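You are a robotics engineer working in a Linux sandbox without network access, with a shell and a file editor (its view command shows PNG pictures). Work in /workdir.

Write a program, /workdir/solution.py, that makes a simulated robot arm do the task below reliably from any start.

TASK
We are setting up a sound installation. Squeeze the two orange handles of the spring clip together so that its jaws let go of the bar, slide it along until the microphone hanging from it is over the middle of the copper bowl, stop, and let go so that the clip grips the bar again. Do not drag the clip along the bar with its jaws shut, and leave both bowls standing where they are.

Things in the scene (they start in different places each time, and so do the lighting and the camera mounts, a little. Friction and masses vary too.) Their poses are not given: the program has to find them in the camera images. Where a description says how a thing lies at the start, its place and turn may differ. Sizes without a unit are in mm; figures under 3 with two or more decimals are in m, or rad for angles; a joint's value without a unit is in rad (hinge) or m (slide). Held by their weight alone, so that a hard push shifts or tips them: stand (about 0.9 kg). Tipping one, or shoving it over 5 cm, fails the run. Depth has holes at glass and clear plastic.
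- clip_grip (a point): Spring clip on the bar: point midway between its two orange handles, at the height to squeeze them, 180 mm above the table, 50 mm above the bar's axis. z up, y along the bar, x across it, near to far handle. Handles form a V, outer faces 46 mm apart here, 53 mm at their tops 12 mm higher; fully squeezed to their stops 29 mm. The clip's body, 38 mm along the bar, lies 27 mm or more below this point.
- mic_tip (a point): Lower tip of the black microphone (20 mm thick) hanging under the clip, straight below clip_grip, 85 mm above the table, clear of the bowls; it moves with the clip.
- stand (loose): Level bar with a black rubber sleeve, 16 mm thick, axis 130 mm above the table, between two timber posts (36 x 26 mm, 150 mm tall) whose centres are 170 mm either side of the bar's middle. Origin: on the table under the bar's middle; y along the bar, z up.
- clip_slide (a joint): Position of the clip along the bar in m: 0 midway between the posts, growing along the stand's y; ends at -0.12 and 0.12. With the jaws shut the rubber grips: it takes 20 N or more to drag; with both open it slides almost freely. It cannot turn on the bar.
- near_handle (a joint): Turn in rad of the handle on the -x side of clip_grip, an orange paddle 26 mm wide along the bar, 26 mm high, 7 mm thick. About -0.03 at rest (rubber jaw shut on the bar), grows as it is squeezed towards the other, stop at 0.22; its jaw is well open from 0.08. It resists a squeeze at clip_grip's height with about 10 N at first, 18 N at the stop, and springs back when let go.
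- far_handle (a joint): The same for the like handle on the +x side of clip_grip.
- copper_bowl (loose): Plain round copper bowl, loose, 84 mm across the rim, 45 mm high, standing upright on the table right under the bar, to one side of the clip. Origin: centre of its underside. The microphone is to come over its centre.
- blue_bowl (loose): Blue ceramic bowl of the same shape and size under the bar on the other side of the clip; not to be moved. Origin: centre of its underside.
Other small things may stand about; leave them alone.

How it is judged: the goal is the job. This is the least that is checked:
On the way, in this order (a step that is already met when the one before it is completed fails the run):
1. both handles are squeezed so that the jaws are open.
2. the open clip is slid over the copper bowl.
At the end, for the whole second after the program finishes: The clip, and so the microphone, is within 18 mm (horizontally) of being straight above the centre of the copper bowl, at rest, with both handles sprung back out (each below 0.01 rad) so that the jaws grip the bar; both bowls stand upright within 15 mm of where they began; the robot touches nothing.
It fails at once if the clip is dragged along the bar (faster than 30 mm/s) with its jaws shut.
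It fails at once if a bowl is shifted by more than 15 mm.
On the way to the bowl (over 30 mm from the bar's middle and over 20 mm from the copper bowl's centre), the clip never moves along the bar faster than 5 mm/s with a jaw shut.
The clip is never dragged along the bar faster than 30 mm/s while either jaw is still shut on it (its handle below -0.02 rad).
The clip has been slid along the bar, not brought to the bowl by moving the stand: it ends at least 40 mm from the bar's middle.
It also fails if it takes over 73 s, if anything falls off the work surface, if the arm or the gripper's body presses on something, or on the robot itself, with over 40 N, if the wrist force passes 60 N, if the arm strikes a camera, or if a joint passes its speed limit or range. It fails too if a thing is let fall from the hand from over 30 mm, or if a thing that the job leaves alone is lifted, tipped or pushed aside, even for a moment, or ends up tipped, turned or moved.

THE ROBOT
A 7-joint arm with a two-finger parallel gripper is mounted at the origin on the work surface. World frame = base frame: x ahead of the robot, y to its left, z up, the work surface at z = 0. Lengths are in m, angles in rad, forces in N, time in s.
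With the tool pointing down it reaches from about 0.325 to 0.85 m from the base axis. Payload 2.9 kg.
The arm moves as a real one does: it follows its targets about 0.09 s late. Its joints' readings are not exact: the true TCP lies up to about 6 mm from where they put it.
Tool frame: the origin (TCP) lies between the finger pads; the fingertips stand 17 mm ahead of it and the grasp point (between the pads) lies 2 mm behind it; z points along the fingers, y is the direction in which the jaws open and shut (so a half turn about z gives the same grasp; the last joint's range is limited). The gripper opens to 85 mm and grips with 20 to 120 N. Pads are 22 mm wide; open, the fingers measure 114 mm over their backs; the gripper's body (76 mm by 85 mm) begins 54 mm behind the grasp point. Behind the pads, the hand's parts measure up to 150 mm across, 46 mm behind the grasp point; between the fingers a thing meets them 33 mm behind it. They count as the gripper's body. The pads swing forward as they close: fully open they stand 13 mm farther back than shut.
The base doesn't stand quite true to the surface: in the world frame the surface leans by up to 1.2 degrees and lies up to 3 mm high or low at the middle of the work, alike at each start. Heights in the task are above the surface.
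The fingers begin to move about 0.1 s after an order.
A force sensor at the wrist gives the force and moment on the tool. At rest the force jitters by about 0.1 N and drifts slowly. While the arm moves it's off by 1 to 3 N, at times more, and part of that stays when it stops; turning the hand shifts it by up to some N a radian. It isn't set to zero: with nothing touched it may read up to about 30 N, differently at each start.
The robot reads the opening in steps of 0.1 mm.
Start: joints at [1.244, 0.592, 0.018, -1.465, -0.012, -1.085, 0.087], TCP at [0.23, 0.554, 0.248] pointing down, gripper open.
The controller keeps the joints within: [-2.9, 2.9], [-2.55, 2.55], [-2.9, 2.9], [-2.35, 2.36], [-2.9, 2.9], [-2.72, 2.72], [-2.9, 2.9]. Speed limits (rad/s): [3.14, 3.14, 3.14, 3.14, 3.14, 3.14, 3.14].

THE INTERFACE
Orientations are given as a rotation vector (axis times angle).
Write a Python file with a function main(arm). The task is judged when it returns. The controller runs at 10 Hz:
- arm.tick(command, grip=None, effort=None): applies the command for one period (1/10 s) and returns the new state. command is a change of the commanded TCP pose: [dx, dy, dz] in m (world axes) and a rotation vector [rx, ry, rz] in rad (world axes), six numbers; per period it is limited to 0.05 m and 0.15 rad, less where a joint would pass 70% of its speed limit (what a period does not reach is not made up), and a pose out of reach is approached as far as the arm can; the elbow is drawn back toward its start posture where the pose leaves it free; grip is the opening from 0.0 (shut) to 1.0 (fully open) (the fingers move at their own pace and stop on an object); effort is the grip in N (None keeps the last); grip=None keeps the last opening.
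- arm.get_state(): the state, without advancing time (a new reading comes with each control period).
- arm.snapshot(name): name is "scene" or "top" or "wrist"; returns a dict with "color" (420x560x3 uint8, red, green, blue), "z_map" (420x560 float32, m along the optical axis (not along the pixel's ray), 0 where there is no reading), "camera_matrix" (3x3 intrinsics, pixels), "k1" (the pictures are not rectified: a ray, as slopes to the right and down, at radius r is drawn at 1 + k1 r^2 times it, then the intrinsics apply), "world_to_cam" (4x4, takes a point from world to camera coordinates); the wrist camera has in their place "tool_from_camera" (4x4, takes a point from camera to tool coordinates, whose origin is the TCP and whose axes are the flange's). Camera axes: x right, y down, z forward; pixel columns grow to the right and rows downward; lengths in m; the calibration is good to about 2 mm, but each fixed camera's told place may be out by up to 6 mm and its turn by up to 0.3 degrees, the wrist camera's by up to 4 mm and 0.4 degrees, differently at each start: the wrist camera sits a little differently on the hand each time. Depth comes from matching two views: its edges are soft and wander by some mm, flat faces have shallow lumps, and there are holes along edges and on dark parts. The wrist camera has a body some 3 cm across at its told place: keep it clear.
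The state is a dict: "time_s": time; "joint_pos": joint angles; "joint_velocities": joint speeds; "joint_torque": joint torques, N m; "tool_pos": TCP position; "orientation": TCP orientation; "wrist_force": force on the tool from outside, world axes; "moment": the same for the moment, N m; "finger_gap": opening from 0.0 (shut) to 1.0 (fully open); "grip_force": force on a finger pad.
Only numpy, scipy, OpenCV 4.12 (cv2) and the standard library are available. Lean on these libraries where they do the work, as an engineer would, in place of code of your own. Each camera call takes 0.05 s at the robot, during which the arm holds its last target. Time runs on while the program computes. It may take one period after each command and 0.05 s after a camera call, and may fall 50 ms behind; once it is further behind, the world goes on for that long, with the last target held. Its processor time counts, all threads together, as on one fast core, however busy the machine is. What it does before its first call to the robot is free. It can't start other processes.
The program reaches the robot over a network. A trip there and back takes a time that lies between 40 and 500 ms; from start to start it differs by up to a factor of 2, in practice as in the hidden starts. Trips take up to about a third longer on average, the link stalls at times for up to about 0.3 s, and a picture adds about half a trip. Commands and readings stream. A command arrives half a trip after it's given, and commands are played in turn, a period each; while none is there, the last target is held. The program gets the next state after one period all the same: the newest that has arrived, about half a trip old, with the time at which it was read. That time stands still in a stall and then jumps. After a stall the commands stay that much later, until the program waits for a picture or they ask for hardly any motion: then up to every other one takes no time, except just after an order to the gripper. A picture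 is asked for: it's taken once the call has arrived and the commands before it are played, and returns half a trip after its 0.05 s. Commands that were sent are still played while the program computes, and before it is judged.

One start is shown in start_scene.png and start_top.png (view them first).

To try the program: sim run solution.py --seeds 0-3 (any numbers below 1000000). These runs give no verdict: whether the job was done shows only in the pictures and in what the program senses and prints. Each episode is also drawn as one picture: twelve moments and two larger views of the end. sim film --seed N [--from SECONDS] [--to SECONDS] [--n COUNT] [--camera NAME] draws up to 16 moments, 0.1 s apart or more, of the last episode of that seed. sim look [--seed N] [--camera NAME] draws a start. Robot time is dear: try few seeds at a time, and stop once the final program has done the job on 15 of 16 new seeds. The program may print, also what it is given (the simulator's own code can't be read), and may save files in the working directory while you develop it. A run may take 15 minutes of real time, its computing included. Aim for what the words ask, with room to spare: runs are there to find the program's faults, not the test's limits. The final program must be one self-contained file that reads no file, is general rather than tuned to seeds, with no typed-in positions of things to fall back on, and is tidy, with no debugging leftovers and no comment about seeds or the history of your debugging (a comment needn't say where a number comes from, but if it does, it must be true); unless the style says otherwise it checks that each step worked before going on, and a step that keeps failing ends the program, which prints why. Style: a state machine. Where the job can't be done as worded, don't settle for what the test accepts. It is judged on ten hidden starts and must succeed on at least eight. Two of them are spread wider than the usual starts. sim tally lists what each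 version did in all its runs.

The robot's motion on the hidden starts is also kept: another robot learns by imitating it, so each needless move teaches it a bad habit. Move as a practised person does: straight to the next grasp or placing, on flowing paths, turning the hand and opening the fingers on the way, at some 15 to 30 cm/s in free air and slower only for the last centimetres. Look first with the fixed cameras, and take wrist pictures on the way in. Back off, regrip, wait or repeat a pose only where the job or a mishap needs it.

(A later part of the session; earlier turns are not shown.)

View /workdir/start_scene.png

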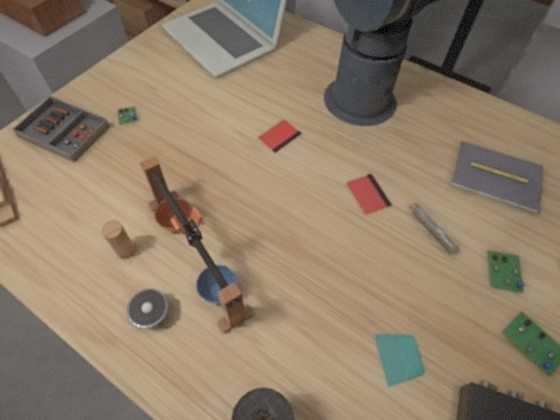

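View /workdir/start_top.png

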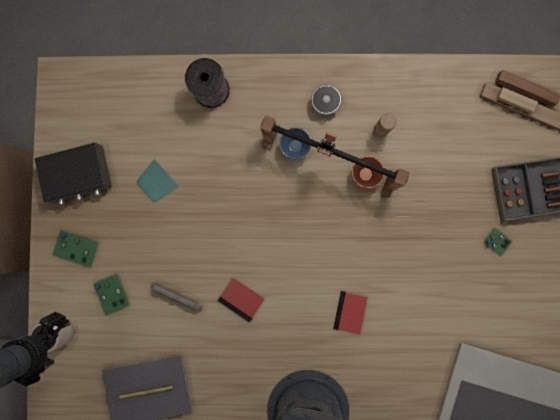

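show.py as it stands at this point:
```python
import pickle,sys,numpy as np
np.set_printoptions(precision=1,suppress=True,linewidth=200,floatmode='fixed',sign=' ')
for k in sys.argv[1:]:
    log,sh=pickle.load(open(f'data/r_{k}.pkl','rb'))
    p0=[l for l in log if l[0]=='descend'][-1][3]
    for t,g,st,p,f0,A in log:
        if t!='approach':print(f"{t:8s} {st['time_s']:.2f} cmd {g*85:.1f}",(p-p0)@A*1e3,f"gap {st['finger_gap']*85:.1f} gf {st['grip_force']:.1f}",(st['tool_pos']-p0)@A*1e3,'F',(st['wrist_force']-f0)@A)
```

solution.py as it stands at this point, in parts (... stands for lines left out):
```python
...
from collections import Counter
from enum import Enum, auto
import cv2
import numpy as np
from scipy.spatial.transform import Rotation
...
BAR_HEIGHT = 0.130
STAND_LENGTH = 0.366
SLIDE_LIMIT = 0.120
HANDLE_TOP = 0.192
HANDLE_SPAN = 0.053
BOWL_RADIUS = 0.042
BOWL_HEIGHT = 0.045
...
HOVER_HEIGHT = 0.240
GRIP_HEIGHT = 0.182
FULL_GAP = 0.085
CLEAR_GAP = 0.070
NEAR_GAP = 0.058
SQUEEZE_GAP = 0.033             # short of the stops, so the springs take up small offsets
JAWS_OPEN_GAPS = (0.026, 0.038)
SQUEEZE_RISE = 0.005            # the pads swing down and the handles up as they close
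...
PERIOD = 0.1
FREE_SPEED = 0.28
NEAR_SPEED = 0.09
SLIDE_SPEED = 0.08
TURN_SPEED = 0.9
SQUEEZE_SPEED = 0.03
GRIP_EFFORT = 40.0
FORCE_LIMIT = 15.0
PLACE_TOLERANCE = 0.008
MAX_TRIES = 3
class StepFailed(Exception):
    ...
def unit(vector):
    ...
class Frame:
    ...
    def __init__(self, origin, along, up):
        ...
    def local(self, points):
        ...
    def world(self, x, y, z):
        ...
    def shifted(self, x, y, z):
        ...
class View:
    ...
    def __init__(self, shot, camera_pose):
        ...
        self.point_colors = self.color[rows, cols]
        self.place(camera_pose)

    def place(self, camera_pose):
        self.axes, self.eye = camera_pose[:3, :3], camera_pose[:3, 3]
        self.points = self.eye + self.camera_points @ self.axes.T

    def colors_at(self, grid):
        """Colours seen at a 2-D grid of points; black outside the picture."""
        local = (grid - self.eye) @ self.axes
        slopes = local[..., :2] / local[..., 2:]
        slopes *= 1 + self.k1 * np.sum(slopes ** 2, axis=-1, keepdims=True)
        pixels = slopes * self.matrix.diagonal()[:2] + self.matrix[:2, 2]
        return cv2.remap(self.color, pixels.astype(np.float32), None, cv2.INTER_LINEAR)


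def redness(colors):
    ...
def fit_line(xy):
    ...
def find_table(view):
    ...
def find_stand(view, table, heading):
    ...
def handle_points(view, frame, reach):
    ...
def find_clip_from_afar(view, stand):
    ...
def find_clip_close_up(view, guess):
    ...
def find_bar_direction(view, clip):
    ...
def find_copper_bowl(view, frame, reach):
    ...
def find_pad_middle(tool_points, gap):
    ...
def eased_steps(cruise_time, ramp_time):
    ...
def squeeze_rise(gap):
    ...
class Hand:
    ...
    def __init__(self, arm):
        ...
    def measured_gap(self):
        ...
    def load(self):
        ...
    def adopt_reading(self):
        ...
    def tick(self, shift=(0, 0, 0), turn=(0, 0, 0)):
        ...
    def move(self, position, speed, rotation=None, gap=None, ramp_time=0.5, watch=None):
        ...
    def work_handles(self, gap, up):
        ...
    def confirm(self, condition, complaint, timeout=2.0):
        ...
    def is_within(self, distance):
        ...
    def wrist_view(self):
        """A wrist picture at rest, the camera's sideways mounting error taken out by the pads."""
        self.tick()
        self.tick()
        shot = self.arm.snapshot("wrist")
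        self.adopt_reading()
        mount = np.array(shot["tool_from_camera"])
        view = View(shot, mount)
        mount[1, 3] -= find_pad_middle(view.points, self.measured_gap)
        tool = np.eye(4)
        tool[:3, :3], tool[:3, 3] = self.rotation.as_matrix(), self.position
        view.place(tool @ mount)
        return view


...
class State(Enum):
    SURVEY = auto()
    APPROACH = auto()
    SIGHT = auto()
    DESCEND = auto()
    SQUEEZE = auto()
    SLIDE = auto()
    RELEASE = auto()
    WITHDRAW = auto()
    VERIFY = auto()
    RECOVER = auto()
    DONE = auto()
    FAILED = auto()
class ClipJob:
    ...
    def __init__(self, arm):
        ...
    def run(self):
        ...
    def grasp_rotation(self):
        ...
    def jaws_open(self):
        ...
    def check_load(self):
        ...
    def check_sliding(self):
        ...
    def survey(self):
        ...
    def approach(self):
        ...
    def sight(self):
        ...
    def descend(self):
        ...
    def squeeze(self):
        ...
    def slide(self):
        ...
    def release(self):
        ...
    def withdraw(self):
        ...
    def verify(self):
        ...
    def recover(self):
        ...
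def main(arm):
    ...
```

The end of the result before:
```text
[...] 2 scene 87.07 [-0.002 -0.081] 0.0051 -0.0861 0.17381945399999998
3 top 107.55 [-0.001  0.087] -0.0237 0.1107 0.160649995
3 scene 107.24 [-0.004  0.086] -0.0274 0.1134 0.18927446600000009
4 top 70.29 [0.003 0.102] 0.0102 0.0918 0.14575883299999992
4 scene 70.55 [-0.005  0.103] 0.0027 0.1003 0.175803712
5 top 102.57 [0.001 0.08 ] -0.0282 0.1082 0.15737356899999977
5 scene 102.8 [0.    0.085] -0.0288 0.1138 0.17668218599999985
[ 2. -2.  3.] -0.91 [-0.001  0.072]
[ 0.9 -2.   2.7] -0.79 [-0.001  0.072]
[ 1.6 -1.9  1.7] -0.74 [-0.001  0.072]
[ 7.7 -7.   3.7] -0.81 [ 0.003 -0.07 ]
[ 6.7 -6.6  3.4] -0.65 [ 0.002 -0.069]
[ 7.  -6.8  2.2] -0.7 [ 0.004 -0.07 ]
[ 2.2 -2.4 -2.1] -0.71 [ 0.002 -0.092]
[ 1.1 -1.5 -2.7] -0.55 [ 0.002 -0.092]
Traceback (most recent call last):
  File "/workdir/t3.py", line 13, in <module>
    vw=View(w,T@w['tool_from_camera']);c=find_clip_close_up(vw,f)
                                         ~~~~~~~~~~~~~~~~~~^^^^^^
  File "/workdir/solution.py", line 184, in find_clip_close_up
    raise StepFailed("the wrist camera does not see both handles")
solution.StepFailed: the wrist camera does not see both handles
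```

```bash
cd /workdir; cat > t4.py <<'E'
from solution import *
import pickle
d=pickle.load(open(f'data/h_201207.pkl','rb'))
v=View(d['top'],np.linalg.inv(d['top']['world_to_cam']));f=find_clip_from_afar(v,find_stand(v,find_table(v),np.array([.4,.9,0])))
w,st=d['w'][2]
T=np.eye(4);T[:3,:3]=Rotation.from_rotvec(st['orientation']).as_matrix();T[:3,3]=st['tool_pos']
p=handle_points(View(w,T@w['tool_from_camera']),f,.05);print(np.histogram(p[:,2],np.arange(.16,.226,.005))[0],p[p[:,2]>.2].mean(0))
E
python3 t4.py
python3 - <<'E'
s=open('/workdir/solution.py').read()
s=s.replace('''    def colors_at(self''','''    def keep(self, chosen):
        self.camera_points, self.points = self.camera_points[chosen], self.points[chosen]
        self.point_colors = self.point_colors[chosen]

    def colors_at(self''')
s=s.replace('''        tool = np.eye(4)
''','''        view.keep(view.points[:, 2] > BEYOND_FINGERS)
        tool = np.eye(4)
''')
s=s.replace('''as they close
''','''as they close
BEYOND_FINGERS = 0.024          # what the wrist camera sees nearer than this is the hand itself
''')
open('/workdir/solution.py','w').write(s)
E
cat solution.py devtail.py > dev.py; sim run dev.py --seeds 0,3 || sim run dev.py --seeds 3; python3 show.py 443301
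```

```text
[  80  277  393  419  491 1151    4    6    6   17   13   29    5] [ 0.01059692 -0.0066345   0.21327027]
seed 0: ran (25.61 s, 0.17 s of it while the program computed)
  peaks (forces smoothed over 0.04 s; joint_speed as a share of its limit): {'wrist_N': 36.61, 'joint_speed': 0.18}
  printed:
    sight clip moved [-1.3 -2.4  2.4] yaw -0.38 travel 70.3
    SLIDE failed (try 1 of 3): the hand meets a force of 16 N
    sight clip moved [-1.9  0.6  0.5] yaw -0.08 travel 69.6
    SLIDE failed (try 2 of 3): the hand meets a force of 34 N
    sight clip moved [-0.6 -1.   0.3] yaw -0.01 travel 69.0
    SLIDE failed (try 3 of 3): the hand meets a force of 37 N
    Giving up for the reason above: the job is not confirmed done.
    log 331091
    descend 48 [-0.7 -1.  -0.8] [0.8 0.7 1.3]
    squeeze 45 [-4.3 -1.6 -0.8] [ 0.5  0.8 32.5]
    slide 3 [-5.9 -0.7 15.7] [-1.8  0.5 36.3]
    release 46 [-5.5 -1.2 -8.1] [ 2.7  1.  35.2]
    withdraw 21 [-0.5 -0.7 -0.5] [0.5 0.2 0.9]
seed 3: ran (24.12 s, 0.25 s of it while the program computed)
  peaks (forces smoothed over 0.04 s; joint_speed as a share of its limit): {'wrist_N': 29.77, 'joint_speed': 0.3}
  printed:
    sight clip moved [ 5.9  6.5 -0.4] yaw -0.09 travel 110.7
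    SLIDE failed (try 1 of 3): the hand meets a force of 30 N
    sight clip moved [-1.7 -1.7  0.3] yaw 0.01 travel 110.0
    SLIDE failed (try 2 of 3): the hand meets a force of 29 N
    sight clip moved [-0.6 -1.2  0.4] yaw -0.09 travel 109.4
    SLIDE failed (try 3 of 3): the hand meets a force of 31 N
    Giving up for the reason above: the job is not confirmed done.
    log 443301
    descend 47 [-1.2 -1.1 -0.5] [1.8 0.5 1.7]
    squeeze 42 [-3.2 -0.4 -0.5] [ 0.5  1.2 29.4]
    slide 3 [-2.2 -0.1 28.5] [-0.1 -0.1 30.9]
    release 42 [-2.7 -0.7 -8.3] [ 1.3  0.6 30.3]
    withdraw 21 [-0.3 -0.5 -0.4] [0.6 0.  0.5]
seed 0 drawn, picture: /workdir/pics/film_11_0.png
seed 3 drawn, picture: /workdir/pics/film_11_3.png
2 run
sight    3.69 cmd 70.0 [-3.6 -4.9 57.7] gap 71.0 gf 0.0 [-8.0 39.5 65.0] F [ 0.2 -0.6 -0.0]
sight    3.77 cmd 70.0 [-3.6 -4.9 57.7] gap 70.7 gf 0.0 [-6.5 23.0 64.9] F [ 0.1 -0.8  0.0]
descend  4.77 cmd 70.0 [-0.6 -3.0 59.5] gap 69.9 gf 0.0 [-0.6 -3.0 60.2] F [ 0.0 -0.0 -0.1]
descend  4.88 cmd 70.0 [-0.5 -2.8 56.6] gap 69.9 gf 0.0 [-0.6 -2.9 60.2] F [ 0.1  0.1 -0.1]
descend  4.99 cmd 70.0 [-0.2 -2.3 50.8] gap 69.9 gf 0.0 [-0.6 -2.9 60.2] F [-0.2  0.2 -0.1]
descend  5.08 cmd 70.0 [ 0.2 -1.7 42.8] gap 69.9 gf 0.0 [-0.6 -2.9 60.2] F [ 0.1 -0.1 -0.2]
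descend  5.18 cmd 70.0 [ 0.6 -1.0 34.1] gap 69.9 gf 0.0 [-0.6 -2.9 60.2] F [ 0.1  0.1 -0.2]
descend  5.28 cmd 70.0 [ 1.0 -0.4 25.4] gap 69.9 gf 0.0 [-0.6 -2.9 60.1] F [ 0.2 -0.0 -0.3]
descend  5.39 cmd 70.0 [  1.4   0.3  16.7] gap 69.9 gf 0.0 [-0.8 -2.9 59.3] F [ 0.2 -0.2  0.2]
descend  5.49 cmd 70.0 [ 1.8  0.9  8.7] gap 69.9 gf 0.0 [-1.0 -2.9 57.2] F [-0.4 -0.1 -0.2]
descend  5.57 cmd 70.0 [ 2.1  1.3  2.9] gap 69.9 gf 0.0 [ 2.3 -4.1 54.2] F [ 1.8 -0.5  1.1]
descend  5.67 cmd 70.0 [ 2.2  1.5  0.0] gap 69.9 gf 0.0 [ 1.6 -4.5 45.2] F [ 0.3 -0.2  0.5]
descend  5.78 cmd 70.0 [ 2.3  1.6 -0.7] gap 69.9 gf 0.0 [ 0.0 -4.8 33.5] F [ 0.4 -0.6 -0.4]
descend  5.86 cmd 67.0 [ 2.3  1.6 -0.7] gap 69.9 gf 0.0 [ 0.1 -4.5 26.6] F [ 0.1 -0.5 -0.5]
descend  5.96 cmd 64.0 [ 2.3  1.6 -0.7] gap 69.9 gf 0.0 [ 0.9 -2.5 17.9] F [ 0.7 -0.5 -0.1]
descend  6.07 cmd 61.0 [ 2.3  1.6 -0.7] gap 69.9 gf 0.0 [ 1.4 -0.7  9.1] F [ 0.3 -0.5 -0.1]
descend  6.17 cmd 58.0 [ 2.3  1.6 -0.7] gap 69.9 gf 0.0 [ 1.6  0.5  2.9] F [ 0.3 -0.4 -0.1]
squeeze  6.25 cmd 55.2 [ 2.3  1.6 -0.7] gap 69.9 gf 0.0 [ 1.8  1.0 -0.0] F [ 0.2 -0.3 -0.1]
squeeze  6.38 cmd 52.4 [ 2.3  1.6 -0.6] gap 69.9 gf 0.0 [ 2.4  1.5 -0.9] F [ 0.4 -0.0 -0.4]
squeeze  6.42 cmd 49.7 [ 2.3  1.6  0.1] gap 67.5 gf 0.0 [ 2.6  1.6 -0.8] F [ 0.5 -0.4  0.0]
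squeeze  6.51 cmd 46.9 [ 2.3  1.6  0.8] gap 65.6 gf 0.0 [ 2.5  1.9 -1.0] F [ 0.4 -0.2  0.0]
squeeze  6.66 cmd 44.1 [ 2.3  1.6  1.5] gap 61.1 gf 0.0 [ 2.6  2.2 -1.0] F [ 0.4  0.2  0.2]
squeeze  6.78 cmd 41.3 [ 2.3  1.6  2.2] gap 58.0 gf 0.0 [ 2.7  2.4 -1.0] F [ 0.4 -0.2  0.2]
squeeze  6.88 cmd 38.6 [ 2.3  1.6  2.9] gap 55.2 gf 0.0 [ 2.7  2.6 -1.0] F [ 0.3 -0.1 -0.0]
squeeze  6.98 cmd 35.8 [ 2.3  1.6  3.6] gap 52.5 gf 0.9 [ 2.4  2.7 -1.0] F [-1.6 -0.1  1.6]
squeeze  7.07 cmd 33.0 [ 2.3  1.6  4.3] gap 49.9 gf 7.1 [ 2.6  2.5 -0.4] F [-2.2  1.2  7.3]
squeeze  7.12 cmd 33.0 [ 2.3  1.6  4.3] gap 48.0 gf 12.4 [ 2.6  2.1 -0.3] F [-3.2  0.8 20.8]
squeeze  7.28 cmd 33.0 [ 2.3  1.6  4.3] gap 44.4 gf 13.3 [ 3.1  1.3  0.5] F [-0.7 -0.4 23.2]
squeeze  7.32 cmd 33.0 [ 2.3  1.6  4.3] gap 43.1 gf 14.0 [ 3.4  1.2  0.5] F [-0.6  0.0 26.0]
squeeze  7.47 cmd 33.0 [ 2.3  1.6  4.3] gap 39.0 gf 14.3 [ 3.3  1.1  0.7] F [-0.4 -0.1 27.7]
squeeze  7.57 cmd 33.0 [ 2.3  1.6  4.3] gap 36.2 gf 14.5 [ 3.4  1.0  0.9] F [-0.3 -0.3 29.1]
slide    7.67 cmd 33.0 [ 2.3  2.3  4.3] gap 33.4 gf 14.8 [ 3.3  0.9  0.9] F [-0.1 -0.1 29.8]
release  7.79 cmd 35.8 [ 2.3  2.3  3.6] gap 33.4 gf 14.6 [ 3.3  0.9  0.9] F [ 0.1 -0.0 28.2]
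release  7.89 cmd 38.7 [ 2.3  2.3  2.9] gap 33.4 gf 14.6 [ 3.3  0.9  0.9] F [  0.2   0.1  27.5]
release  7.98 cmd 41.5 [ 2.3  2.3  2.2] gap 33.4 gf 14.5 [ 3.3  0.9  0.9] F [ 0.2 -0.0 27.2]
release  8.07 cmd 44.4 [ 2.3  2.3  1.5] gap 33.4 gf 14.5 [ 3.2  0.9  0.9] F [ 0.5 -0.1 27.0]
release  8.16 cmd 47.2 [ 2.3  2.3  0.7] gap 33.4 gf 14.5 [ 3.2  0.9  0.9] F [ 0.5 -0.1 26.4]
release  8.28 cmd 50.1 [ 2.3  2.3  0.0] gap 33.4 gf 14.4 [ 3.3  1.3  0.9] F [ 0.5 -0.4 25.9]
release  8.35 cmd 52.9 [ 2.3  2.3 -0.7] gap 35.8 gf 13.8 [ 2.8  1.7  0.4] F [ 0.1 -0.5 21.3]
release  8.43 cmd 55.8 [ 2.3  2.3 -0.7] gap 38.2 gf 11.8 [ 2.5  2.0  0.1] F [ 1.3 -0.6  7.6]
release  8.54 cmd 58.6 [ 2.3  2.3 -0.7] gap 41.3 gf 10.2 [ 2.1  2.8 -0.5] F [ 1.1 -0.0 -0.6]
release  8.66 cmd 61.5 [ 2.3  2.3 -0.7] gap 44.3 gf 8.4 [ 1.6  3.2 -1.0] F [-0.4 -0.2 -7.7]
release  8.75 cmd 64.3 [ 2.3  2.3 -0.7] gap 47.1 gf 7.6 [ 1.8  3.3 -0.9] F [-0.2  0.1 -7.7]
release  8.85 cmd 67.2 [ 2.3  2.3 -0.7] gap 49.9 gf 4.3 [ 1.5  2.9 -1.0] F [-0.3 -0.4 -8.3]
release  8.97 cmd 70.0 [ 2.3  2.3 -0.7] gap 52.9 gf 0.5 [ 1.4  1.9 -0.3] F [-0.0 -0.1 -1.0]
release  9.06 cmd 70.0 [ 2.3  2.3 -0.7] gap 55.7 gf 0.0 [ 1.6  1.9 -0.4] F [ 0.9  0.0 -0.5]
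withdraw 9.18 cmd 70.0 [ 2.3  2.3  0.9] gap 58.5 gf 0.0 [ 1.6  1.9 -0.3] F [ 0.6 -0.1 -0.3]
withdraw 9.27 cmd 70.0 [ 2.3  2.3  7.4] gap 61.4 gf 0.0 [ 1.6  2.0 -0.3] F [ 0.1 -0.1 -0.2]
withdraw 9.38 cmd 70.0 [  2.3   2.3  20.2] gap 64.2 gf 0.0 [ 2.3  2.1 -0.3] F [ 0.3 -0.1 -0.2]
withdraw 9.45 cmd 70.0 [  2.3   2.3  36.4] gap 67.0 gf 0.0 [ 2.5  2.1 -0.7] F [ 0.0 -0.4 -0.2]
withdraw 9.53 cmd 70.0 [  2.3   2.3  49.2] gap 69.6 gf 0.0 [ 2.5  2.5 -1.0] F [ 0.1 -0.0  0.1]
withdraw 9.61 cmd 70.0 [  2.3   2.3  55.7] gap 69.9 gf 0.0 [ 2.6  2.7 -1.1] F [ 0.3 -0.3 -0.2]
withdraw 9.77 cmd 70.0 [  2.3   2.3  57.3] gap 69.9 gf 0.0 [ 2.4  2.0 -0.7] F [ 0.6 -0.5 -0.2]
sight    9.85 cmd 70.0 [  2.3   2.3  57.3] gap 69.9 gf 0.0 [ 1.3  2.6  0.8] F [ 0.4 -0.5 -0.9]
sight    9.92 cmd 70.0 [  2.3   2.3  57.3] gap 69.9 gf 0.0 [-0.0  3.5  5.1] F [ 0.1 -0.1 -1.8]
descend  10.92 cmd 70.0 [  1.7   2.1  55.7] gap 69.9 gf 0.0 [  1.7   2.0  56.4] F [-0.1 -0.1  0.1]
descend  11.02 cmd 70.0 [  1.7   2.0  53.0] gap 69.9 gf 0.0 [  2.0   1.9  57.2] F [ 0.3 -0.2  0.5]
descend  11.08 cmd 70.0 [  1.6   1.9  47.6] gap 69.9 gf 0.0 [  2.0   1.9  57.4] F [ 0.3 -0.1  0.0]
descend  11.18 cmd 70.0 [  1.4   1.7  40.1] gap 69.9 gf 0.0 [  2.0   1.9  57.5] F [ 0.4 -0.1  0.3]
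descend  11.31 cmd 70.0 [  1.3   1.4  32.0] gap 69.9 gf 0.0 [  2.0   1.9  57.5] F [ 0.2 -0.3  0.1]
descend  11.42 cmd 70.0 [  1.1   1.2  23.9] gap 69.9 gf 0.0 [  2.0   1.9  57.5] F [ 0.1 -0.4  0.2]
descend  11.53 cmd 70.0 [  0.9   1.0  15.8] gap 69.9 gf 0.0 [  2.0   1.9  57.5] F [ 0.2 -0.3  0.0]
descend  11.60 cmd 70.0 [ 0.8  0.8  8.4] gap 69.9 gf 0.0 [  2.1   1.9  57.4] F [-0.9 -0.1  0.1]
descend  11.68 cmd 70.0 [ 0.7  0.7  3.0] gap 69.9 gf 0.0 [  6.2   0.6  56.5] F [ 1.1 -0.5  1.7]
descend  11.81 cmd 70.0 [ 0.6  0.6  0.3] gap 69.9 gf 0.0 [  4.3   0.3  44.3] F [-0.7  0.2 -0.3]
descend  11.92 cmd 70.0 [ 0.6  0.6 -0.4] gap 69.9 gf 0.0 [  2.3   0.7  32.1] F [ 0.6 -0.3  0.5]
descend  12.00 cmd 67.6 [ 0.6  0.6 -0.4] gap 69.9 gf 0.0 [  2.2   1.7  23.9] F [ 0.5  0.5  0.0]
descend  12.10 cmd 65.2 [ 0.6  0.6 -0.4] gap 69.9 gf 0.0 [  1.8   1.4  15.4] F [-0.1 -0.3  0.6]
descend  12.18 cmd 62.8 [ 0.6  0.6 -0.4] gap 69.9 gf 0.0 [ 1.4  1.0  9.2] F [-0.3 -0.4  0.7]
descend  12.28 cmd 60.4 [ 0.6  0.6 -0.4] gap 69.9 gf 0.0 [ 1.0  0.7  3.6] F [ 0.1 -0.1  0.6]
descend  12.41 cmd 58.0 [ 0.6  0.6 -0.4] gap 69.9 gf 0.0 [ 0.9  0.5  0.6] F [ 0.0 -0.5  0.5]
squeeze  12.52 cmd 55.2 [ 0.6  0.6 -0.4] gap 69.9 gf 0.0 [ 1.2  0.5  0.5] F [ 0.0 -0.2  0.6]
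squeeze  12.60 cmd 52.4 [ 0.6  0.6 -0.3] gap 67.6 gf 0.0 [ 1.2  0.5  0.4] F [ 0.1  0.0  0.5]
squeeze  12.71 cmd 49.7 [ 0.6  0.6  0.4] gap 65.2 gf 0.0 [ 1.3  0.6  0.5] F [ 0.0 -0.1  0.3]
squeeze  12.77 cmd 46.9 [ 0.6  0.6  1.1] gap 63.1 gf 0.0 [ 1.3  0.6  0.4] F [ 0.1 -0.2  0.5]
squeeze  12.85 cmd 44.1 [ 0.6  0.6  1.8] gap 61.4 gf 0.0 [ 1.3  0.6  0.5] F [-0.0 -0.3  0.2]
squeeze  12.94 cmd 41.3 [ 0.6  0.6  2.5] gap 59.9 gf 0.0 [ 1.3  0.6  0.4] F [ 0.1 -0.1  0.2]
squeeze  13.12 cmd 38.6 [ 0.6  0.6  3.2] gap 55.2 gf 0.0 [ 1.3  0.7  0.4] F [-0.2 -0.1  0.3]
squeeze  13.21 cmd 35.8 [ 0.6  0.6  3.9] gap 52.5 gf 0.9 [ 0.8  0.7  0.4] F [-2.3  0.4  2.2]
squeeze  13.32 cmd 33.0 [ 0.6  0.6  4.6] gap 49.8 gf 7.2 [ 1.1  0.6  1.0] F [-3.1  0.8  9.3]
squeeze  13.43 cmd 33.0 [ 0.6  0.6  4.6] gap 47.2 gf 12.1 [ 1.3  0.2  1.2] F [-2.9  0.3 20.3]
squeeze  13.52 cmd 33.0 [ 0.6  0.6  4.6] gap 44.4 gf 13.7 [ 2.1 -0.0  1.6] F [-0.8  0.1 26.2]
squeeze  13.62 cmd 33.0 [ 0.6  0.6  4.6] gap 41.6 gf 14.2 [ 2.6 -0.2  1.9] F [ 0.3 -0.4 28.4]
squeeze  13.72 cmd 33.0 [ 0.6  0.6  4.6] gap 38.9 gf 14.1 [ 2.4 -0.2  1.7] F [-0.7 -0.2 27.5]
squeeze  13.82 cmd 33.0 [ 0.6  0.6  4.6] gap 36.2 gf 14.4 [ 2.6 -0.2  1.9] F [-0.2 -0.4 28.8]
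slide    13.88 cmd 33.0 [ 0.6  1.2  4.6] gap 34.1 gf 14.7 [ 2.6 -0.2  1.9] F [-0.2 -0.1 28.5]
release  14.00 cmd 35.8 [ 0.6  1.2  3.9] gap 33.4 gf 15.2 [ 2.4 -0.2  1.9] F [-1.3  0.1 30.3]
release  14.09 cmd 38.7 [ 0.6  1.2  3.2] gap 33.4 gf 15.1 [ 2.4 -0.2  1.9] F [-1.2  0.2 30.2]
release  14.19 cmd 41.5 [ 0.6  1.2  2.4] gap 33.4 gf 15.1 [ 2.4 -0.2  1.9] F [-1.1  0.3 30.2]
release  14.28 cmd 44.4 [ 0.6  1.2  1.7] gap 33.4 gf 15.1 [ 2.4 -0.2  1.9] F [-1.0  0.2 30.2]
release  14.38 cmd 47.2 [ 0.6  1.2  1.0] gap 33.4 gf 15.1 [ 2.4 -0.2  1.9] F [-1.0  0.2 30.1]
release  14.48 cmd 50.1 [ 0.6  1.2  0.3] gap 33.4 gf 15.1 [ 2.4 -0.2  1.9] F [-1.1  0.1 30.0]
release  14.61 cmd 52.9 [ 0.6  1.2 -0.4] gap 35.8 gf 14.1 [ 2.0  0.1  1.4] F [-1.2 -0.0 25.5]
release  14.72 cmd 55.8 [ 0.6  1.2 -0.4] gap 38.7 gf 12.1 [ 2.0  0.4  1.0] F [-0.3  0.0 11.8]
release  14.78 cmd 58.6 [ 0.6  1.2 -0.4] gap 41.2 gf 10.0 [ 1.3  0.6  0.6] F [ 0.8 -0.4 -1.6]
release  14.88 cmd 61.5 [ 0.6  1.2 -0.4] gap 44.0 gf 8.5 [ 0.9  0.9  0.2] F [-0.2  0.5 -6.3]
release  14.97 cmd 64.3 [ 0.6  1.2 -0.4] gap 46.5 gf 7.8 [ 1.0  0.9 -0.0] F [ 0.8  0.6 -6.7]
release  15.07 cmd 67.2 [ 0.6  1.2 -0.4] gap 49.3 gf 5.9 [ 0.9  1.1 -0.1] F [ 0.0 -0.1 -6.4]
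release  15.21 cmd 70.0 [ 0.6  1.2 -0.4] gap 52.8 gf 0.4 [ 1.1  1.1  0.3] F [-1.1  0.2 -0.1]
release  15.31 cmd 70.0 [ 0.6  1.2 -0.4] gap 55.7 gf 0.4 [ 1.1  1.2  0.2] F [-0.5 -0.4 -0.6]
withdraw 15.40 cmd 70.0 [ 0.6  1.2  1.2] gap 58.5 gf 0.0 [ 1.3  1.0  0.5] F [ 0.3 -0.2  0.5]
withdraw 15.52 cmd 70.0 [ 0.6  1.2  7.6] gap 61.4 gf 0.0 [ 1.1  1.2  0.5] F [ 0.4 -0.4  0.2]
withdraw 15.58 cmd 70.0 [  0.6   1.2  20.5] gap 63.9 gf 0.0 [ 1.2  1.3  0.6] F [ 0.2 -0.1  0.3]
withdraw 15.68 cmd 70.0 [  0.6   1.2  36.6] gap 66.7 gf 0.0 [ 1.1  1.4  0.6] F [ 0.2 -0.4  0.3]
withdraw 15.79 cmd 70.0 [  0.6   1.2  49.5] gap 69.7 gf 0.0 [ 1.1  1.4  0.6] F [ 0.5 -0.4  0.5]
withdraw 15.90 cmd 70.0 [  0.6   1.2  56.0] gap 69.9 gf 0.0 [ 1.1  1.3  0.6] F [ 0.2 -0.4  0.4]
withdraw 16.01 cmd 70.0 [  0.6   1.2  57.6] gap 69.9 gf 0.0 [ 1.1  1.3  0.7] F [ 0.6 -0.5  0.5]
sight    16.12 cmd 70.0 [  0.6   1.2  57.6] gap 69.9 gf 0.0 [-2.7  2.6  1.9] F [-1.3  0.3 -1.5]
sight    16.18 cmd 70.0 [  0.6   1.2  57.6] gap 69.9 gf 0.0 [-3.6  3.2  7.4] F [-0.1 -0.8 -1.5]
descend  17.13 cmd 70.0 [  0.9   1.1  57.6] gap 69.9 gf 0.0 [  1.2   1.0  58.5] F [-0.2 -0.0 -0.2]
descend  17.22 cmd 70.0 [  0.9   1.1  54.8] gap 69.9 gf 0.0 [  1.2   1.0  58.5] F [-0.0  0.0 -0.1]
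descend  17.37 cmd 70.0 [  0.8   1.0  49.3] gap 69.9 gf 0.0 [  1.2   1.0  58.5] F [-0.2 -0.0 -0.1]
descend  17.50 cmd 70.0 [  0.7   0.8  41.6] gap 69.9 gf 0.0 [  1.2   1.0  58.5] F [-0.2  0.1 -0.2]
descend  17.58 cmd 70.0 [  0.5   0.6  33.3] gap 69.9 gf 0.0 [  1.2   1.0  58.5] F [-0.2  0.1 -0.2]
descend  17.70 cmd 70.0 [  0.4   0.5  25.0] gap 69.9 gf 0.0 [  1.2   1.0  58.5] F [ 0.0  0.1 -0.2]
descend  17.78 cmd 70.0 [  0.3   0.3  16.7] gap 69.9 gf 0.0 [  1.2   1.0  58.5] F [-0.1  0.1 -0.1]
descend  17.88 cmd 70.0 [ 0.1  0.2  9.0] gap 69.9 gf 0.0 [  1.4   0.9  58.5] F [-1.2  0.4 -0.3]
descend  17.99 cmd 70.0 [ 0.1  0.1  3.5] gap 69.9 gf 0.0 [ 4.7 -0.4 54.5] F [ 0.7 -0.2  0.7]
descend  18.07 cmd 70.0 [ 0.0  0.0  0.7] gap 69.9 gf 0.0 [ 2.7 -0.3 45.4] F [-0.6  0.1  0.0]
descend  18.19 cmd 70.0 [ 0.0  0.0  0.0] gap 69.9 gf 0.0 [  1.6   1.1  32.1] F [ 0.3 -1.1 -0.4]
descend  18.29 cmd 67.6 [ 0.0  0.0  0.0] gap 69.9 gf 0.0 [  0.8   1.1  23.2] F [ 0.1  0.4 -0.1]
descend  18.39 cmd 65.2 [ 0.0  0.0  0.0] gap 69.9 gf 0.0 [  0.9   0.4  15.7] F [-0.8 -0.4  0.0]
descend  18.50 cmd 62.8 [ 0.0  0.0  0.0] gap 69.9 gf 0.0 [ 0.1  0.3  8.1] F [-0.0 -0.4 -0.3]
descend  18.59 cmd 60.4 [ 0.0  0.0  0.0] gap 69.9 gf 0.0 [ 0.3  0.1  4.1] F [ 0.1 -0.0  0.1]
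descend  18.67 cmd 58.0 [ 0.0  0.0  0.0] gap 69.9 gf 0.0 [ 0.1  0.0  1.4] F [-0.5  0.5 -0.4]
squeeze  18.75 cmd 55.2 [ 0.0  0.0  0.0] gap 69.9 gf 0.0 [ 0.0  0.0  0.2] F [-0.4 -0.0 -0.5]
squeeze  18.89 cmd 52.4 [-0.0  0.0  0.1] gap 67.6 gf 0.0 [ 0.3  0.0  0.2] F [-0.1  0.0 -0.1]
squeeze  18.97 cmd 49.7 [ 0.0 -0.0  0.8] gap 65.3 gf 0.0 [ 0.2  0.1  0.1] F [-0.2  0.2 -0.0]
squeeze  19.08 cmd 46.9 [ 0.0 -0.0  1.5] gap 62.8 gf 0.0 [ 0.3  0.1  0.1] F [-0.3 -0.1 -0.1]
squeeze  19.18 cmd 44.1 [ 0.0 -0.0  2.2] gap 60.5 gf 0.0 [ 0.3  0.1  0.1] F [-0.4 -0.2 -0.1]
squeeze  19.28 cmd 41.3 [ 0.0 -0.0  2.9] gap 58.0 gf 0.0 [ 0.3  0.1  0.1] F [-0.4 -0.1 -0.1]
squeeze  19.32 cmd 38.6 [ 0.0 -0.0  3.6] gap 58.0 gf 0.0 [ 0.3  0.2  0.1] F [-0.3 -0.2  0.0]
squeeze  19.48 cmd 35.8 [ 0.0 -0.0  4.3] gap 52.5 gf 1.0 [-0.2  0.2  0.1] F [-2.8 -0.0  1.1]
squeeze  19.58 cmd 33.0 [ 0.0 -0.0  5.0] gap 49.9 gf 7.4 [ 0.1 -0.0  0.5] F [-2.8  1.0  9.4]
squeeze  19.69 cmd 33.0 [ 0.0 -0.0  5.0] gap 47.2 gf 10.9 [ 0.5 -0.3  1.0] F [-2.7  0.8 16.2]
squeeze  19.77 cmd 33.0 [ 0.0 -0.0  5.0] gap 44.7 gf 12.5 [ 1.2 -0.5  1.2] F [-1.6 -0.2 21.6]
squeeze  19.90 cmd 33.0 [ 0.0 -0.0  5.0] gap 41.6 gf 14.1 [ 1.5 -0.7  1.5] F [-0.5  0.1 28.4]
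squeeze  19.99 cmd 33.0 [ 0.0 -0.0  5.0] gap 39.0 gf 14.2 [ 1.4 -0.6  1.4] F [-0.8  0.1 27.9]
squeeze  20.10 cmd 33.0 [ 0.0 -0.0  5.0] gap 36.2 gf 14.5 [ 1.5 -0.7  1.6] F [-1.1  0.1 29.4]
slide    20.19 cmd 33.0 [ 0.0  0.7  5.0] gap 33.4 gf 15.2 [ 1.2 -0.7  1.4] F [-2.2 -0.1 30.9]
release  20.30 cmd 35.8 [ 0.0  0.7  4.3] gap 33.4 gf 15.3 [ 1.2 -0.7  1.5] F [-2.6  0.0 29.1]
release  20.39 cmd 38.7 [ 0.0  0.7  3.6] gap 33.4 gf 15.3 [ 1.2 -0.7  1.5] F [-2.7 -0.3 28.9]
release  20.49 cmd 41.5 [ 0.0  0.7  2.9] gap 33.4 gf 15.3 [ 1.2 -0.7  1.5] F [-2.5 -0.2 28.9]
release  20.59 cmd 44.4 [ 0.0  0.7  2.2] gap 33.4 gf 15.3 [ 1.2 -0.7  1.5] F [-2.5 -0.2 28.8]
release  20.69 cmd 47.2 [-0.0  0.7  1.4] gap 33.4 gf 15.3 [ 1.2 -0.7  1.5] F [-2.5 -0.1 28.7]
release  20.80 cmd 50.1 [-0.0  0.7  0.7] gap 33.4 gf 15.3 [ 1.2 -0.7  1.5] F [-2.6  0.1 29.0]
release  20.89 cmd 52.9 [-0.0  0.7  0.0] gap 35.8 gf 13.8 [ 1.2 -0.5  1.1] F [-1.0 -0.3 22.6]
release  20.99 cmd 55.8 [-0.0  0.7  0.0] gap 38.7 gf 12.4 [ 0.9 -0.2  0.6] F [-0.5 -0.0 12.6]
release  21.09 cmd 58.6 [-0.0  0.7  0.0] gap 41.5 gf 10.4 [ 0.5  0.2  0.0] F [-0.0 -0.6  1.0]
release  21.19 cmd 61.5 [-0.0  0.7  0.0] gap 44.3 gf 8.4 [-0.2  0.4 -0.4] F [-1.0 -0.3 -7.7]
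release  21.28 cmd 64.3 [-0.0  0.7  0.0] gap 47.2 gf 7.6 [-0.0  0.4 -0.2] F [-1.1 -0.3 -7.1]
release  21.38 cmd 67.2 [-0.0  0.7  0.0] gap 50.0 gf 4.2 [-0.1  0.4 -0.4] F [-0.5 -0.7 -8.2]
release  21.47 cmd 70.0 [-0.0  0.7  0.0] gap 52.7 gf 1.2 [ 0.1  0.2 -0.0] F [-1.8 -0.4 -2.0]
release  21.60 cmd 70.0 [-0.0  0.7  0.0] gap 55.7 gf 0.2 [ 0.2  0.2 -0.0] F [-0.9 -0.1 -0.4]
withdraw 21.67 cmd 70.0 [-0.0  0.7  1.6] gap 58.4 gf 0.0 [ 0.3  0.5  0.1] F [-0.3 -0.0  0.0]
withdraw 21.79 cmd 70.0 [-0.0  0.7  8.1] gap 61.4 gf 0.0 [ 0.4  0.7  0.0] F [-0.2 -0.3  0.1]
withdraw 21.89 cmd 70.0 [-0.0  0.7 20.9] gap 64.2 gf 0.0 [ 0.6  1.5 -0.0] F [ 0.0 -0.1 -0.1]
withdraw 21.98 cmd 70.0 [-0.0  0.7 37.1] gap 67.0 gf 0.0 [ 0.5  1.4  0.1] F [-0.1  0.0 -0.1]
withdraw 22.07 cmd 70.0 [-0.0  0.7 49.9] gap 69.7 gf 0.0 [ 0.3  0.9  0.2] F [-0.0 -0.1 -0.2]
withdraw 22.14 cmd 70.0 [-0.0  0.7 56.4] gap 69.9 gf 0.0 [ 0.3  0.9  0.2] F [-0.2 -0.2 -0.4]
withdraw 22.27 cmd 70.0 [-0.0  0.7 58.0] gap 69.9 gf 0.0 [ 0.3  1.0  0.2] F [-0.1  0.0 -0.1]
```

```bash
cd /workdir; cat solution.py > e2.py; cat >> e2.py <<'E'
def main(arm):
    np.set_printoptions(precision=1,suppress=True,linewidth=200,floatmode='fixed',sign=' ')
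    j=ClipJob(arm);j.survey();j.approach();j.sight();h=j.hand;c=j.clip;p0=h.position.copy();q0=h.state['joint_pos'];t0=h.state['joint_torque']
    def pr(): print(f"{h.state['time_s']:.2f}",round((h.position-p0)@c.up*1e3,1),(h.state['tool_pos']-p0)@c.axes*1e3,(h.state['joint_pos']-q0)[[0,1,3,5]]*1e3,(h.state['joint_torque']-t0)[[0,1,3,5]])
    for d,n in((5,7),(10,14),(-5,7),(-10,14)):
        for i in range(n):h.tick(c.up*d*1e-3/n);pr()
        for i in range(18):
            h.tick()
            if i<8 or i%3==2:pr()
        p=h.position;R=h.rotation;v=h.wrist_view();h.position=p;h.rotation=R
        print('clip seen',c.local(find_clip_close_up(v,c).origin)*1e3)
E
sim run e2.py --seeds 3
```

```text
seed 3: ran (21.59 s, 0.07 s of it while the program computed)
  peaks (forces smoothed over 0.04 s; joint_speed as a share of its limit): {'wrist_N': 2.34, 'joint_speed': 0.3}
  printed:
    4.71 0.7 [ 0.0  0.1 -0.1] [ 0.0  0.3  0.2 -0.2] [-1.4  0.0 -0.0 -0.0]
    4.80 1.4 [ 0.1  0.1 -0.1] [ 0.0  0.3  0.3 -0.3] [-2.2  0.1  0.0 -0.0]
    4.91 2.1 [ 0.1  0.1 -0.1] [ 0.0  0.4  0.3 -0.4] [-3.2  0.1  0.0 -0.0]
    5.03 2.9 [ 0.1  0.1 -0.1] [ 0.0  0.4  0.4 -0.4] [-4.3  0.2  0.0 -0.0]
    5.11 3.6 [ 0.1  0.1 -0.1] [ 0.0  0.4  0.4 -0.4] [-5.1  0.2  0.0 -0.0]
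    5.22 4.3 [-0.0 -0.3  0.1] [-0.0  0.4  0.6 -1.0] [-4.7 -5.5  0.6 -0.2]
    5.32 5.0 [-0.1 -0.2  0.4] [ 0.0  0.4  1.7 -2.8] [ -4.0 -13.4   0.2  -0.0]
    5.42 5.0 [-0.1 -0.2  0.7] [-0.0  0.4  2.7 -4.5] [ -3.1 -22.8   0.2  -0.1]
    5.53 5.0 [-0.2 -0.2  1.0] [ 0.0  0.4  3.6 -6.3] [ -1.6 -34.6   0.2  -0.1]
    5.60 5.0 [-0.2 -0.1  1.2] [ 0.0  0.4  4.4 -7.7] [ -0.3 -44.9   0.2  -0.1]
    5.72 5.0 [-0.2 -0.1  1.6] [-0.0  0.4  5.5 -9.8] [  2.2 -63.5   0.2  -0.1]
    5.79 5.0 [-0.3 -0.0  1.8] [  0.0   0.4   6.3 -11.1] [  4.0 -77.0   0.2  -0.1]
    5.89 5.0 [-0.3  0.0  2.1] [  0.0   0.4   7.3 -12.9] [  6.7 -93.9  -0.2   0.1]
    5.99 5.0 [-0.2  0.0  2.6] [ -0.0  -0.5   7.4 -13.2] [  9.7 -89.2   0.2  -0.0]
    6.10 5.0 [ 0.1 -0.0  3.8] [  0.0  -3.1   7.5 -13.2] [ 13.2 -81.8   0.5  -0.1]
    6.20 5.0 [ 0.3 -0.1  4.5] [  0.0  -4.5   7.5 -13.2] [ 16.7 -81.7   0.8  -0.1]
    6.44 5.0 [-0.4 -1.2  4.8] [ -0.1  -4.8   7.5 -13.2] [ 26.3 -83.6   1.9  -0.2]
    6.82 5.0 [-0.7 -1.7  4.9] [  0.0  -4.8   7.5 -13.3] [ 44.0 -81.7   2.8  -0.4]
    7.07 5.0 [ 0.3 -1.5  5.5] [  1.3  -4.8   9.2 -13.2] [ 45.0 -79.4  -1.4  -0.5]
    clip seen [-0.0  0.5  0.2]
    8.17 5.7 [ 0.3 -0.4  5.4] [  3.2  -4.8   9.2 -13.2] [ 47.0 -61.5 -10.4  -1.4]
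    8.29 6.4 [ 0.3 -0.4  5.4] [  3.2  -4.8   9.2 -13.2] [ 47.4 -59.3 -11.3  -1.5]
    8.35 7.1 [ 0.4 -0.3  5.4] [  3.3  -4.8   9.2 -13.2] [ 47.5 -58.2 -11.7  -1.6]
    8.44 7.9 [ 0.3 -0.4  5.4] [  3.2  -4.8   9.2 -13.2] [ 47.8 -56.6 -12.4  -1.7]
    8.55 8.6 [ 0.3 -0.4  5.4] [  3.2  -4.8   9.2 -13.2] [ 48.2 -54.6 -13.2  -1.8]
    8.67 9.3 [-0.5 -0.1  5.4] [  3.3  -4.8   9.2 -15.7] [ 49.2 -59.3 -11.6   0.4]
    8.76 10.0 [-0.8 -0.0  5.4] [  3.2  -4.8   9.2 -16.8] [ 50.1 -65.4  -8.8  -0.1]
    8.86 10.7 [-1.2  0.1  5.4] [  3.2  -4.8   9.2 -18.1] [ 51.2 -73.9  -4.8  -0.1]
    8.98 11.4 [-1.9  0.6  5.4] [  3.8  -4.8   9.2 -20.2] [ 45.4 -87.8   1.8  -0.1]
    9.07 12.1 [-2.0  1.0  5.6] [  4.5  -4.8   9.6 -21.7] [ 44.2 -92.6   2.2  -0.0]
    9.18 12.9 [-0.6  0.8  7.7] [  4.6  -7.3  12.9 -23.5] [ 44.6 -83.7  -0.4  -0.0]
    9.28 13.6 [-0.2  0.6  9.0] [  4.5  -9.2  14.1 -24.9] [ 43.8 -81.9   0.3  -0.1]
    9.38 14.3 [-0.0  0.7  9.9] [  4.5 -10.5  15.1 -26.7] [ 42.9 -83.0   0.6  -0.1]
    9.46 15.0 [  0.0   0.7  10.5] [  4.5 -11.1  15.9 -28.0] [ 42.5 -84.1   0.6  -0.1]
    9.53 15.0 [  0.1   0.7  11.0] [  4.5 -11.6  16.8 -29.3] [ 42.0 -84.3   0.6  -0.1]
    9.62 15.0 [  0.1   0.8  11.6] [  4.5 -12.3  17.6 -30.8] [ 41.6 -84.2   0.6  -0.1]
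    9.78 15.0 [  0.2   0.8  12.7] [  4.5 -13.7  19.2 -33.6] [ 41.0 -83.8   0.6  -0.1]
    9.85 15.0 [  0.1   0.5  13.3] [  4.6 -14.3  19.8 -34.9] [ 40.7 -84.0   0.8  -0.1]
    9.93 15.0 [  0.1   0.2  13.9] [  4.5 -15.0  20.6 -36.2] [ 40.6 -83.9   0.6  -0.1]
    10.05 15.0 [  0.1   0.1  14.8] [  4.5 -16.0  21.8 -38.4] [ 40.3 -82.0   0.3   0.1]
    10.19 15.0 [  0.2   0.1  15.0] [  4.5 -16.3  22.0 -38.7] [ 40.0 -81.4   0.3   0.0]
    10.30 15.0 [  0.2   0.1  15.0] [  4.6 -16.3  22.1 -38.7] [ 39.9 -80.6   0.3  -0.0]
    10.40 15.0 [  0.2   0.1  15.0] [  4.5 -16.3  22.1 -38.7] [ 39.9 -79.9   0.2   0.0]
    10.66 15.0 [-0.1 -0.4 15.1] [  4.5 -16.3  22.0 -38.8] [ 39.8 -78.0   0.2  -0.0]
    10.99 15.0 [-0.2 -0.6 15.1] [  4.5 -16.3  22.1 -38.8] [ 40.1 -75.2   0.3  -0.0]
    11.28 15.0 [-0.2 -0.6 15.1] [  4.5 -16.3  22.1 -38.7] [ 40.4 -72.5   0.4  -0.0]
    clip seen [-0.1  0.5  0.2]
    12.40 14.3 [-0.2 -0.6 15.1] [  4.5 -16.3  22.1 -38.7] [ 43.7 -61.2   1.3  -0.1]
    12.51 13.6 [-0.2 -0.6 15.1] [  4.5 -16.3  22.1 -38.7] [ 44.1 -60.0   1.4  -0.1]
    12.59 12.9 [-0.2 -0.6 15.1] [  4.5 -16.3  22.1 -38.7] [ 44.5 -59.2   1.5  -0.1]
    12.70 12.1 [-0.2 -0.6 15.1] [  4.5 -16.3  22.1 -38.7] [ 44.9 -58.0   1.7  -0.1]
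    12.76 11.4 [-0.2 -0.6 15.1] [  4.5 -16.3  22.1 -38.7] [ 45.1 -57.4   1.7  -0.1]
    12.85 10.7 [-0.2 -0.6 15.1] [  4.5 -16.3  22.1 -38.7] [ 45.5 -52.2   0.4   0.6]
    12.93 10.0 [-0.2 -0.6 15.1] [  4.5 -16.3  22.1 -38.7] [ 45.9 -44.6  -2.3   2.2]
    13.12 10.0 [-0.2 -0.6 15.1] [  4.5 -16.3  22.1 -38.7] [ 46.6 -23.3 -10.7   7.8]
    13.20 10.0 [-0.2 -0.6 15.1] [  4.5 -16.3  22.1 -38.7] [ 46.9 -11.0 -15.8  11.1]
    13.31 10.0 [-0.2 -0.6 15.1] [  4.5 -16.3  22.1 -38.7] [ 47.3   7.5 -23.5  15.6]
    13.42 10.0 [ 1.9 -1.2 14.8] [  4.6 -15.4  22.3 -32.3] [ 47.7   7.3 -32.3  13.4]
    13.51 10.0 [ 2.0 -1.3 13.1] [  4.5 -12.6  21.3 -29.6] [ 48.1  -0.4 -33.6  13.8]
    13.62 10.0 [ 0.5 -1.0 10.9] [  4.5 -10.2  17.9 -27.9] [ 48.7  -3.9 -30.7  13.8]
    13.72 10.0 [ 0.2 -0.9 10.5] [  4.5  -9.8  17.0 -27.3] [ 49.2  -0.8 -31.7  13.8]
    13.82 10.0 [ 0.1 -0.9 10.4] [  4.5  -9.8  16.6 -26.8] [ 49.8  -0.6 -32.0  13.8]
    13.87 10.0 [ 0.0 -0.9 10.3] [  4.5  -9.8  16.4 -26.7] [ 50.0  -0.5 -31.9  13.8]
    14.18 10.0 [-0.1 -0.9 10.1] [  4.7  -9.8  15.8 -26.3] [ 46.4   0.2 -31.9  13.8]
    14.47 10.0 [ 0.1 -0.3 10.1] [  5.9  -9.8  15.8 -26.2] [ 45.2   1.0 -32.0  13.8]
    14.78 10.0 [  0.2   0.3  10.0] [  6.0  -9.8  15.8 -26.2] [ 41.8   2.0 -32.2  13.9]
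    clip seen [-0.1  0.6  0.1]
    15.93 9.3 [  0.2   0.3  10.0] [  6.0  -9.8  15.8 -26.2] [ 20.2   7.0 -32.2  14.0]
    16.04 8.6 [  0.2   0.3  10.0] [  6.0  -9.8  15.8 -26.2] [ 18.2   7.4 -32.2  14.1]
    16.15 7.9 [  0.2   0.3  10.0] [  6.0  -9.8  15.8 -26.2] [ 17.0   7.7 -32.2  14.1]
    16.20 7.1 [  0.2   0.3  10.0] [  6.0  -9.8  15.8 -26.2] [ 17.0   7.7 -32.2  14.1]
    16.31 6.4 [  0.2   0.3  10.0] [  6.0  -9.8  15.8 -26.2] [ 17.0   7.7 -32.2  14.1]
    16.43 5.7 [  0.2   0.3  10.0] [  6.0  -9.8  15.8 -26.3] [ 16.1   7.3 -34.4  15.2]
    16.55 5.0 [ 0.5  0.1  8.6] [  6.0  -7.7  14.5 -22.6] [ 13.7  -1.4 -32.0  13.2]
    16.65 4.3 [-0.2  0.2  7.6] [  6.0  -6.6  13.0 -21.7] [ 11.8  -0.8 -31.6  14.0]
    16.75 3.6 [ 0.1  0.1  7.2] [  6.0  -6.1  12.5 -19.9] [  9.8   1.0 -32.3  13.8]
    16.84 2.9 [ 0.1  0.1  6.8] [  6.0  -5.7  11.8 -18.4] [  8.1   1.4 -32.2  13.8]
    16.96 2.1 [ 0.2  0.4  6.0] [  6.0  -4.8  10.7 -16.3] [  5.8   1.2 -32.2  13.8]
    17.06 1.4 [ 0.2  0.4  5.3] [  6.0  -3.9   9.8 -14.6] [  3.7   0.7 -32.2  13.8]
    17.13 0.7 [ 0.2  0.4  4.7] [  6.0  -3.2   9.1 -13.2] [  2.3   0.7 -32.2  13.8]
    17.18 0.0 [ 0.2  0.4  4.4] [  6.0  -2.8   8.8 -12.5] [  1.4   0.6 -32.2  13.8]
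    17.33 0.0 [ 0.2  0.3  3.3] [ 6.0 -1.4  7.4 -9.7] [ -1.8   0.6 -32.2  13.8]
    17.43 0.0 [ 0.2  0.3  2.7] [ 6.0 -0.6  6.5 -8.0] [ -3.6   0.6 -32.3  13.8]
    17.56 0.0 [ 0.2  0.2  1.8] [ 6.0  0.6  5.4 -5.6] [ -6.4   0.5 -32.3  13.8]
    17.64 0.0 [ 0.2  0.2  1.2] [ 5.8  1.4  4.6 -4.1] [ -1.7   0.5 -32.3  13.8]
    17.76 0.0 [ 0.0 -0.0  0.2] [ 4.6  2.5  3.5 -2.1] [  0.3  -0.1 -32.1  13.8]
    17.84 0.0 [-0.0 -0.1 -0.2] [ 4.5  3.1  3.0 -1.1] [ -0.3  -2.3 -31.8  13.6]
    17.95 0.0 [ 0.0 -0.1 -0.2] [ 4.5  3.2  3.0 -1.0] [  0.7  -1.9 -31.9  13.8]
    18.03 0.0 [-0.0 -0.1 -0.3] [ 4.5  3.2  3.0 -1.0] [  1.6  -2.4 -31.7  13.8]
    18.15 0.0 [-0.0 -0.1 -0.2] [ 4.5  3.2  3.0 -1.0] [  2.9  -2.9 -31.6  13.7]
    18.46 0.0 [-0.0 -0.1 -0.2] [ 4.5  3.2  3.0 -1.0] [  6.5  -4.1 -31.0  13.7]
    18.73 0.0 [-0.0 -0.1 -0.2] [ 4.5  3.2  3.0 -1.0] [  9.9  -5.0 -30.5  13.7]
    19.02 0.0 [-0.0 -0.1 -0.3] [ 4.5  3.2  3.0 -1.0] [ 14.0  -5.8 -29.8  13.6]
    clip seen [-0.0  0.3  0.1]
seed 3 drawn, picture: /workdir/pics/film_12_3.png
1 run
```

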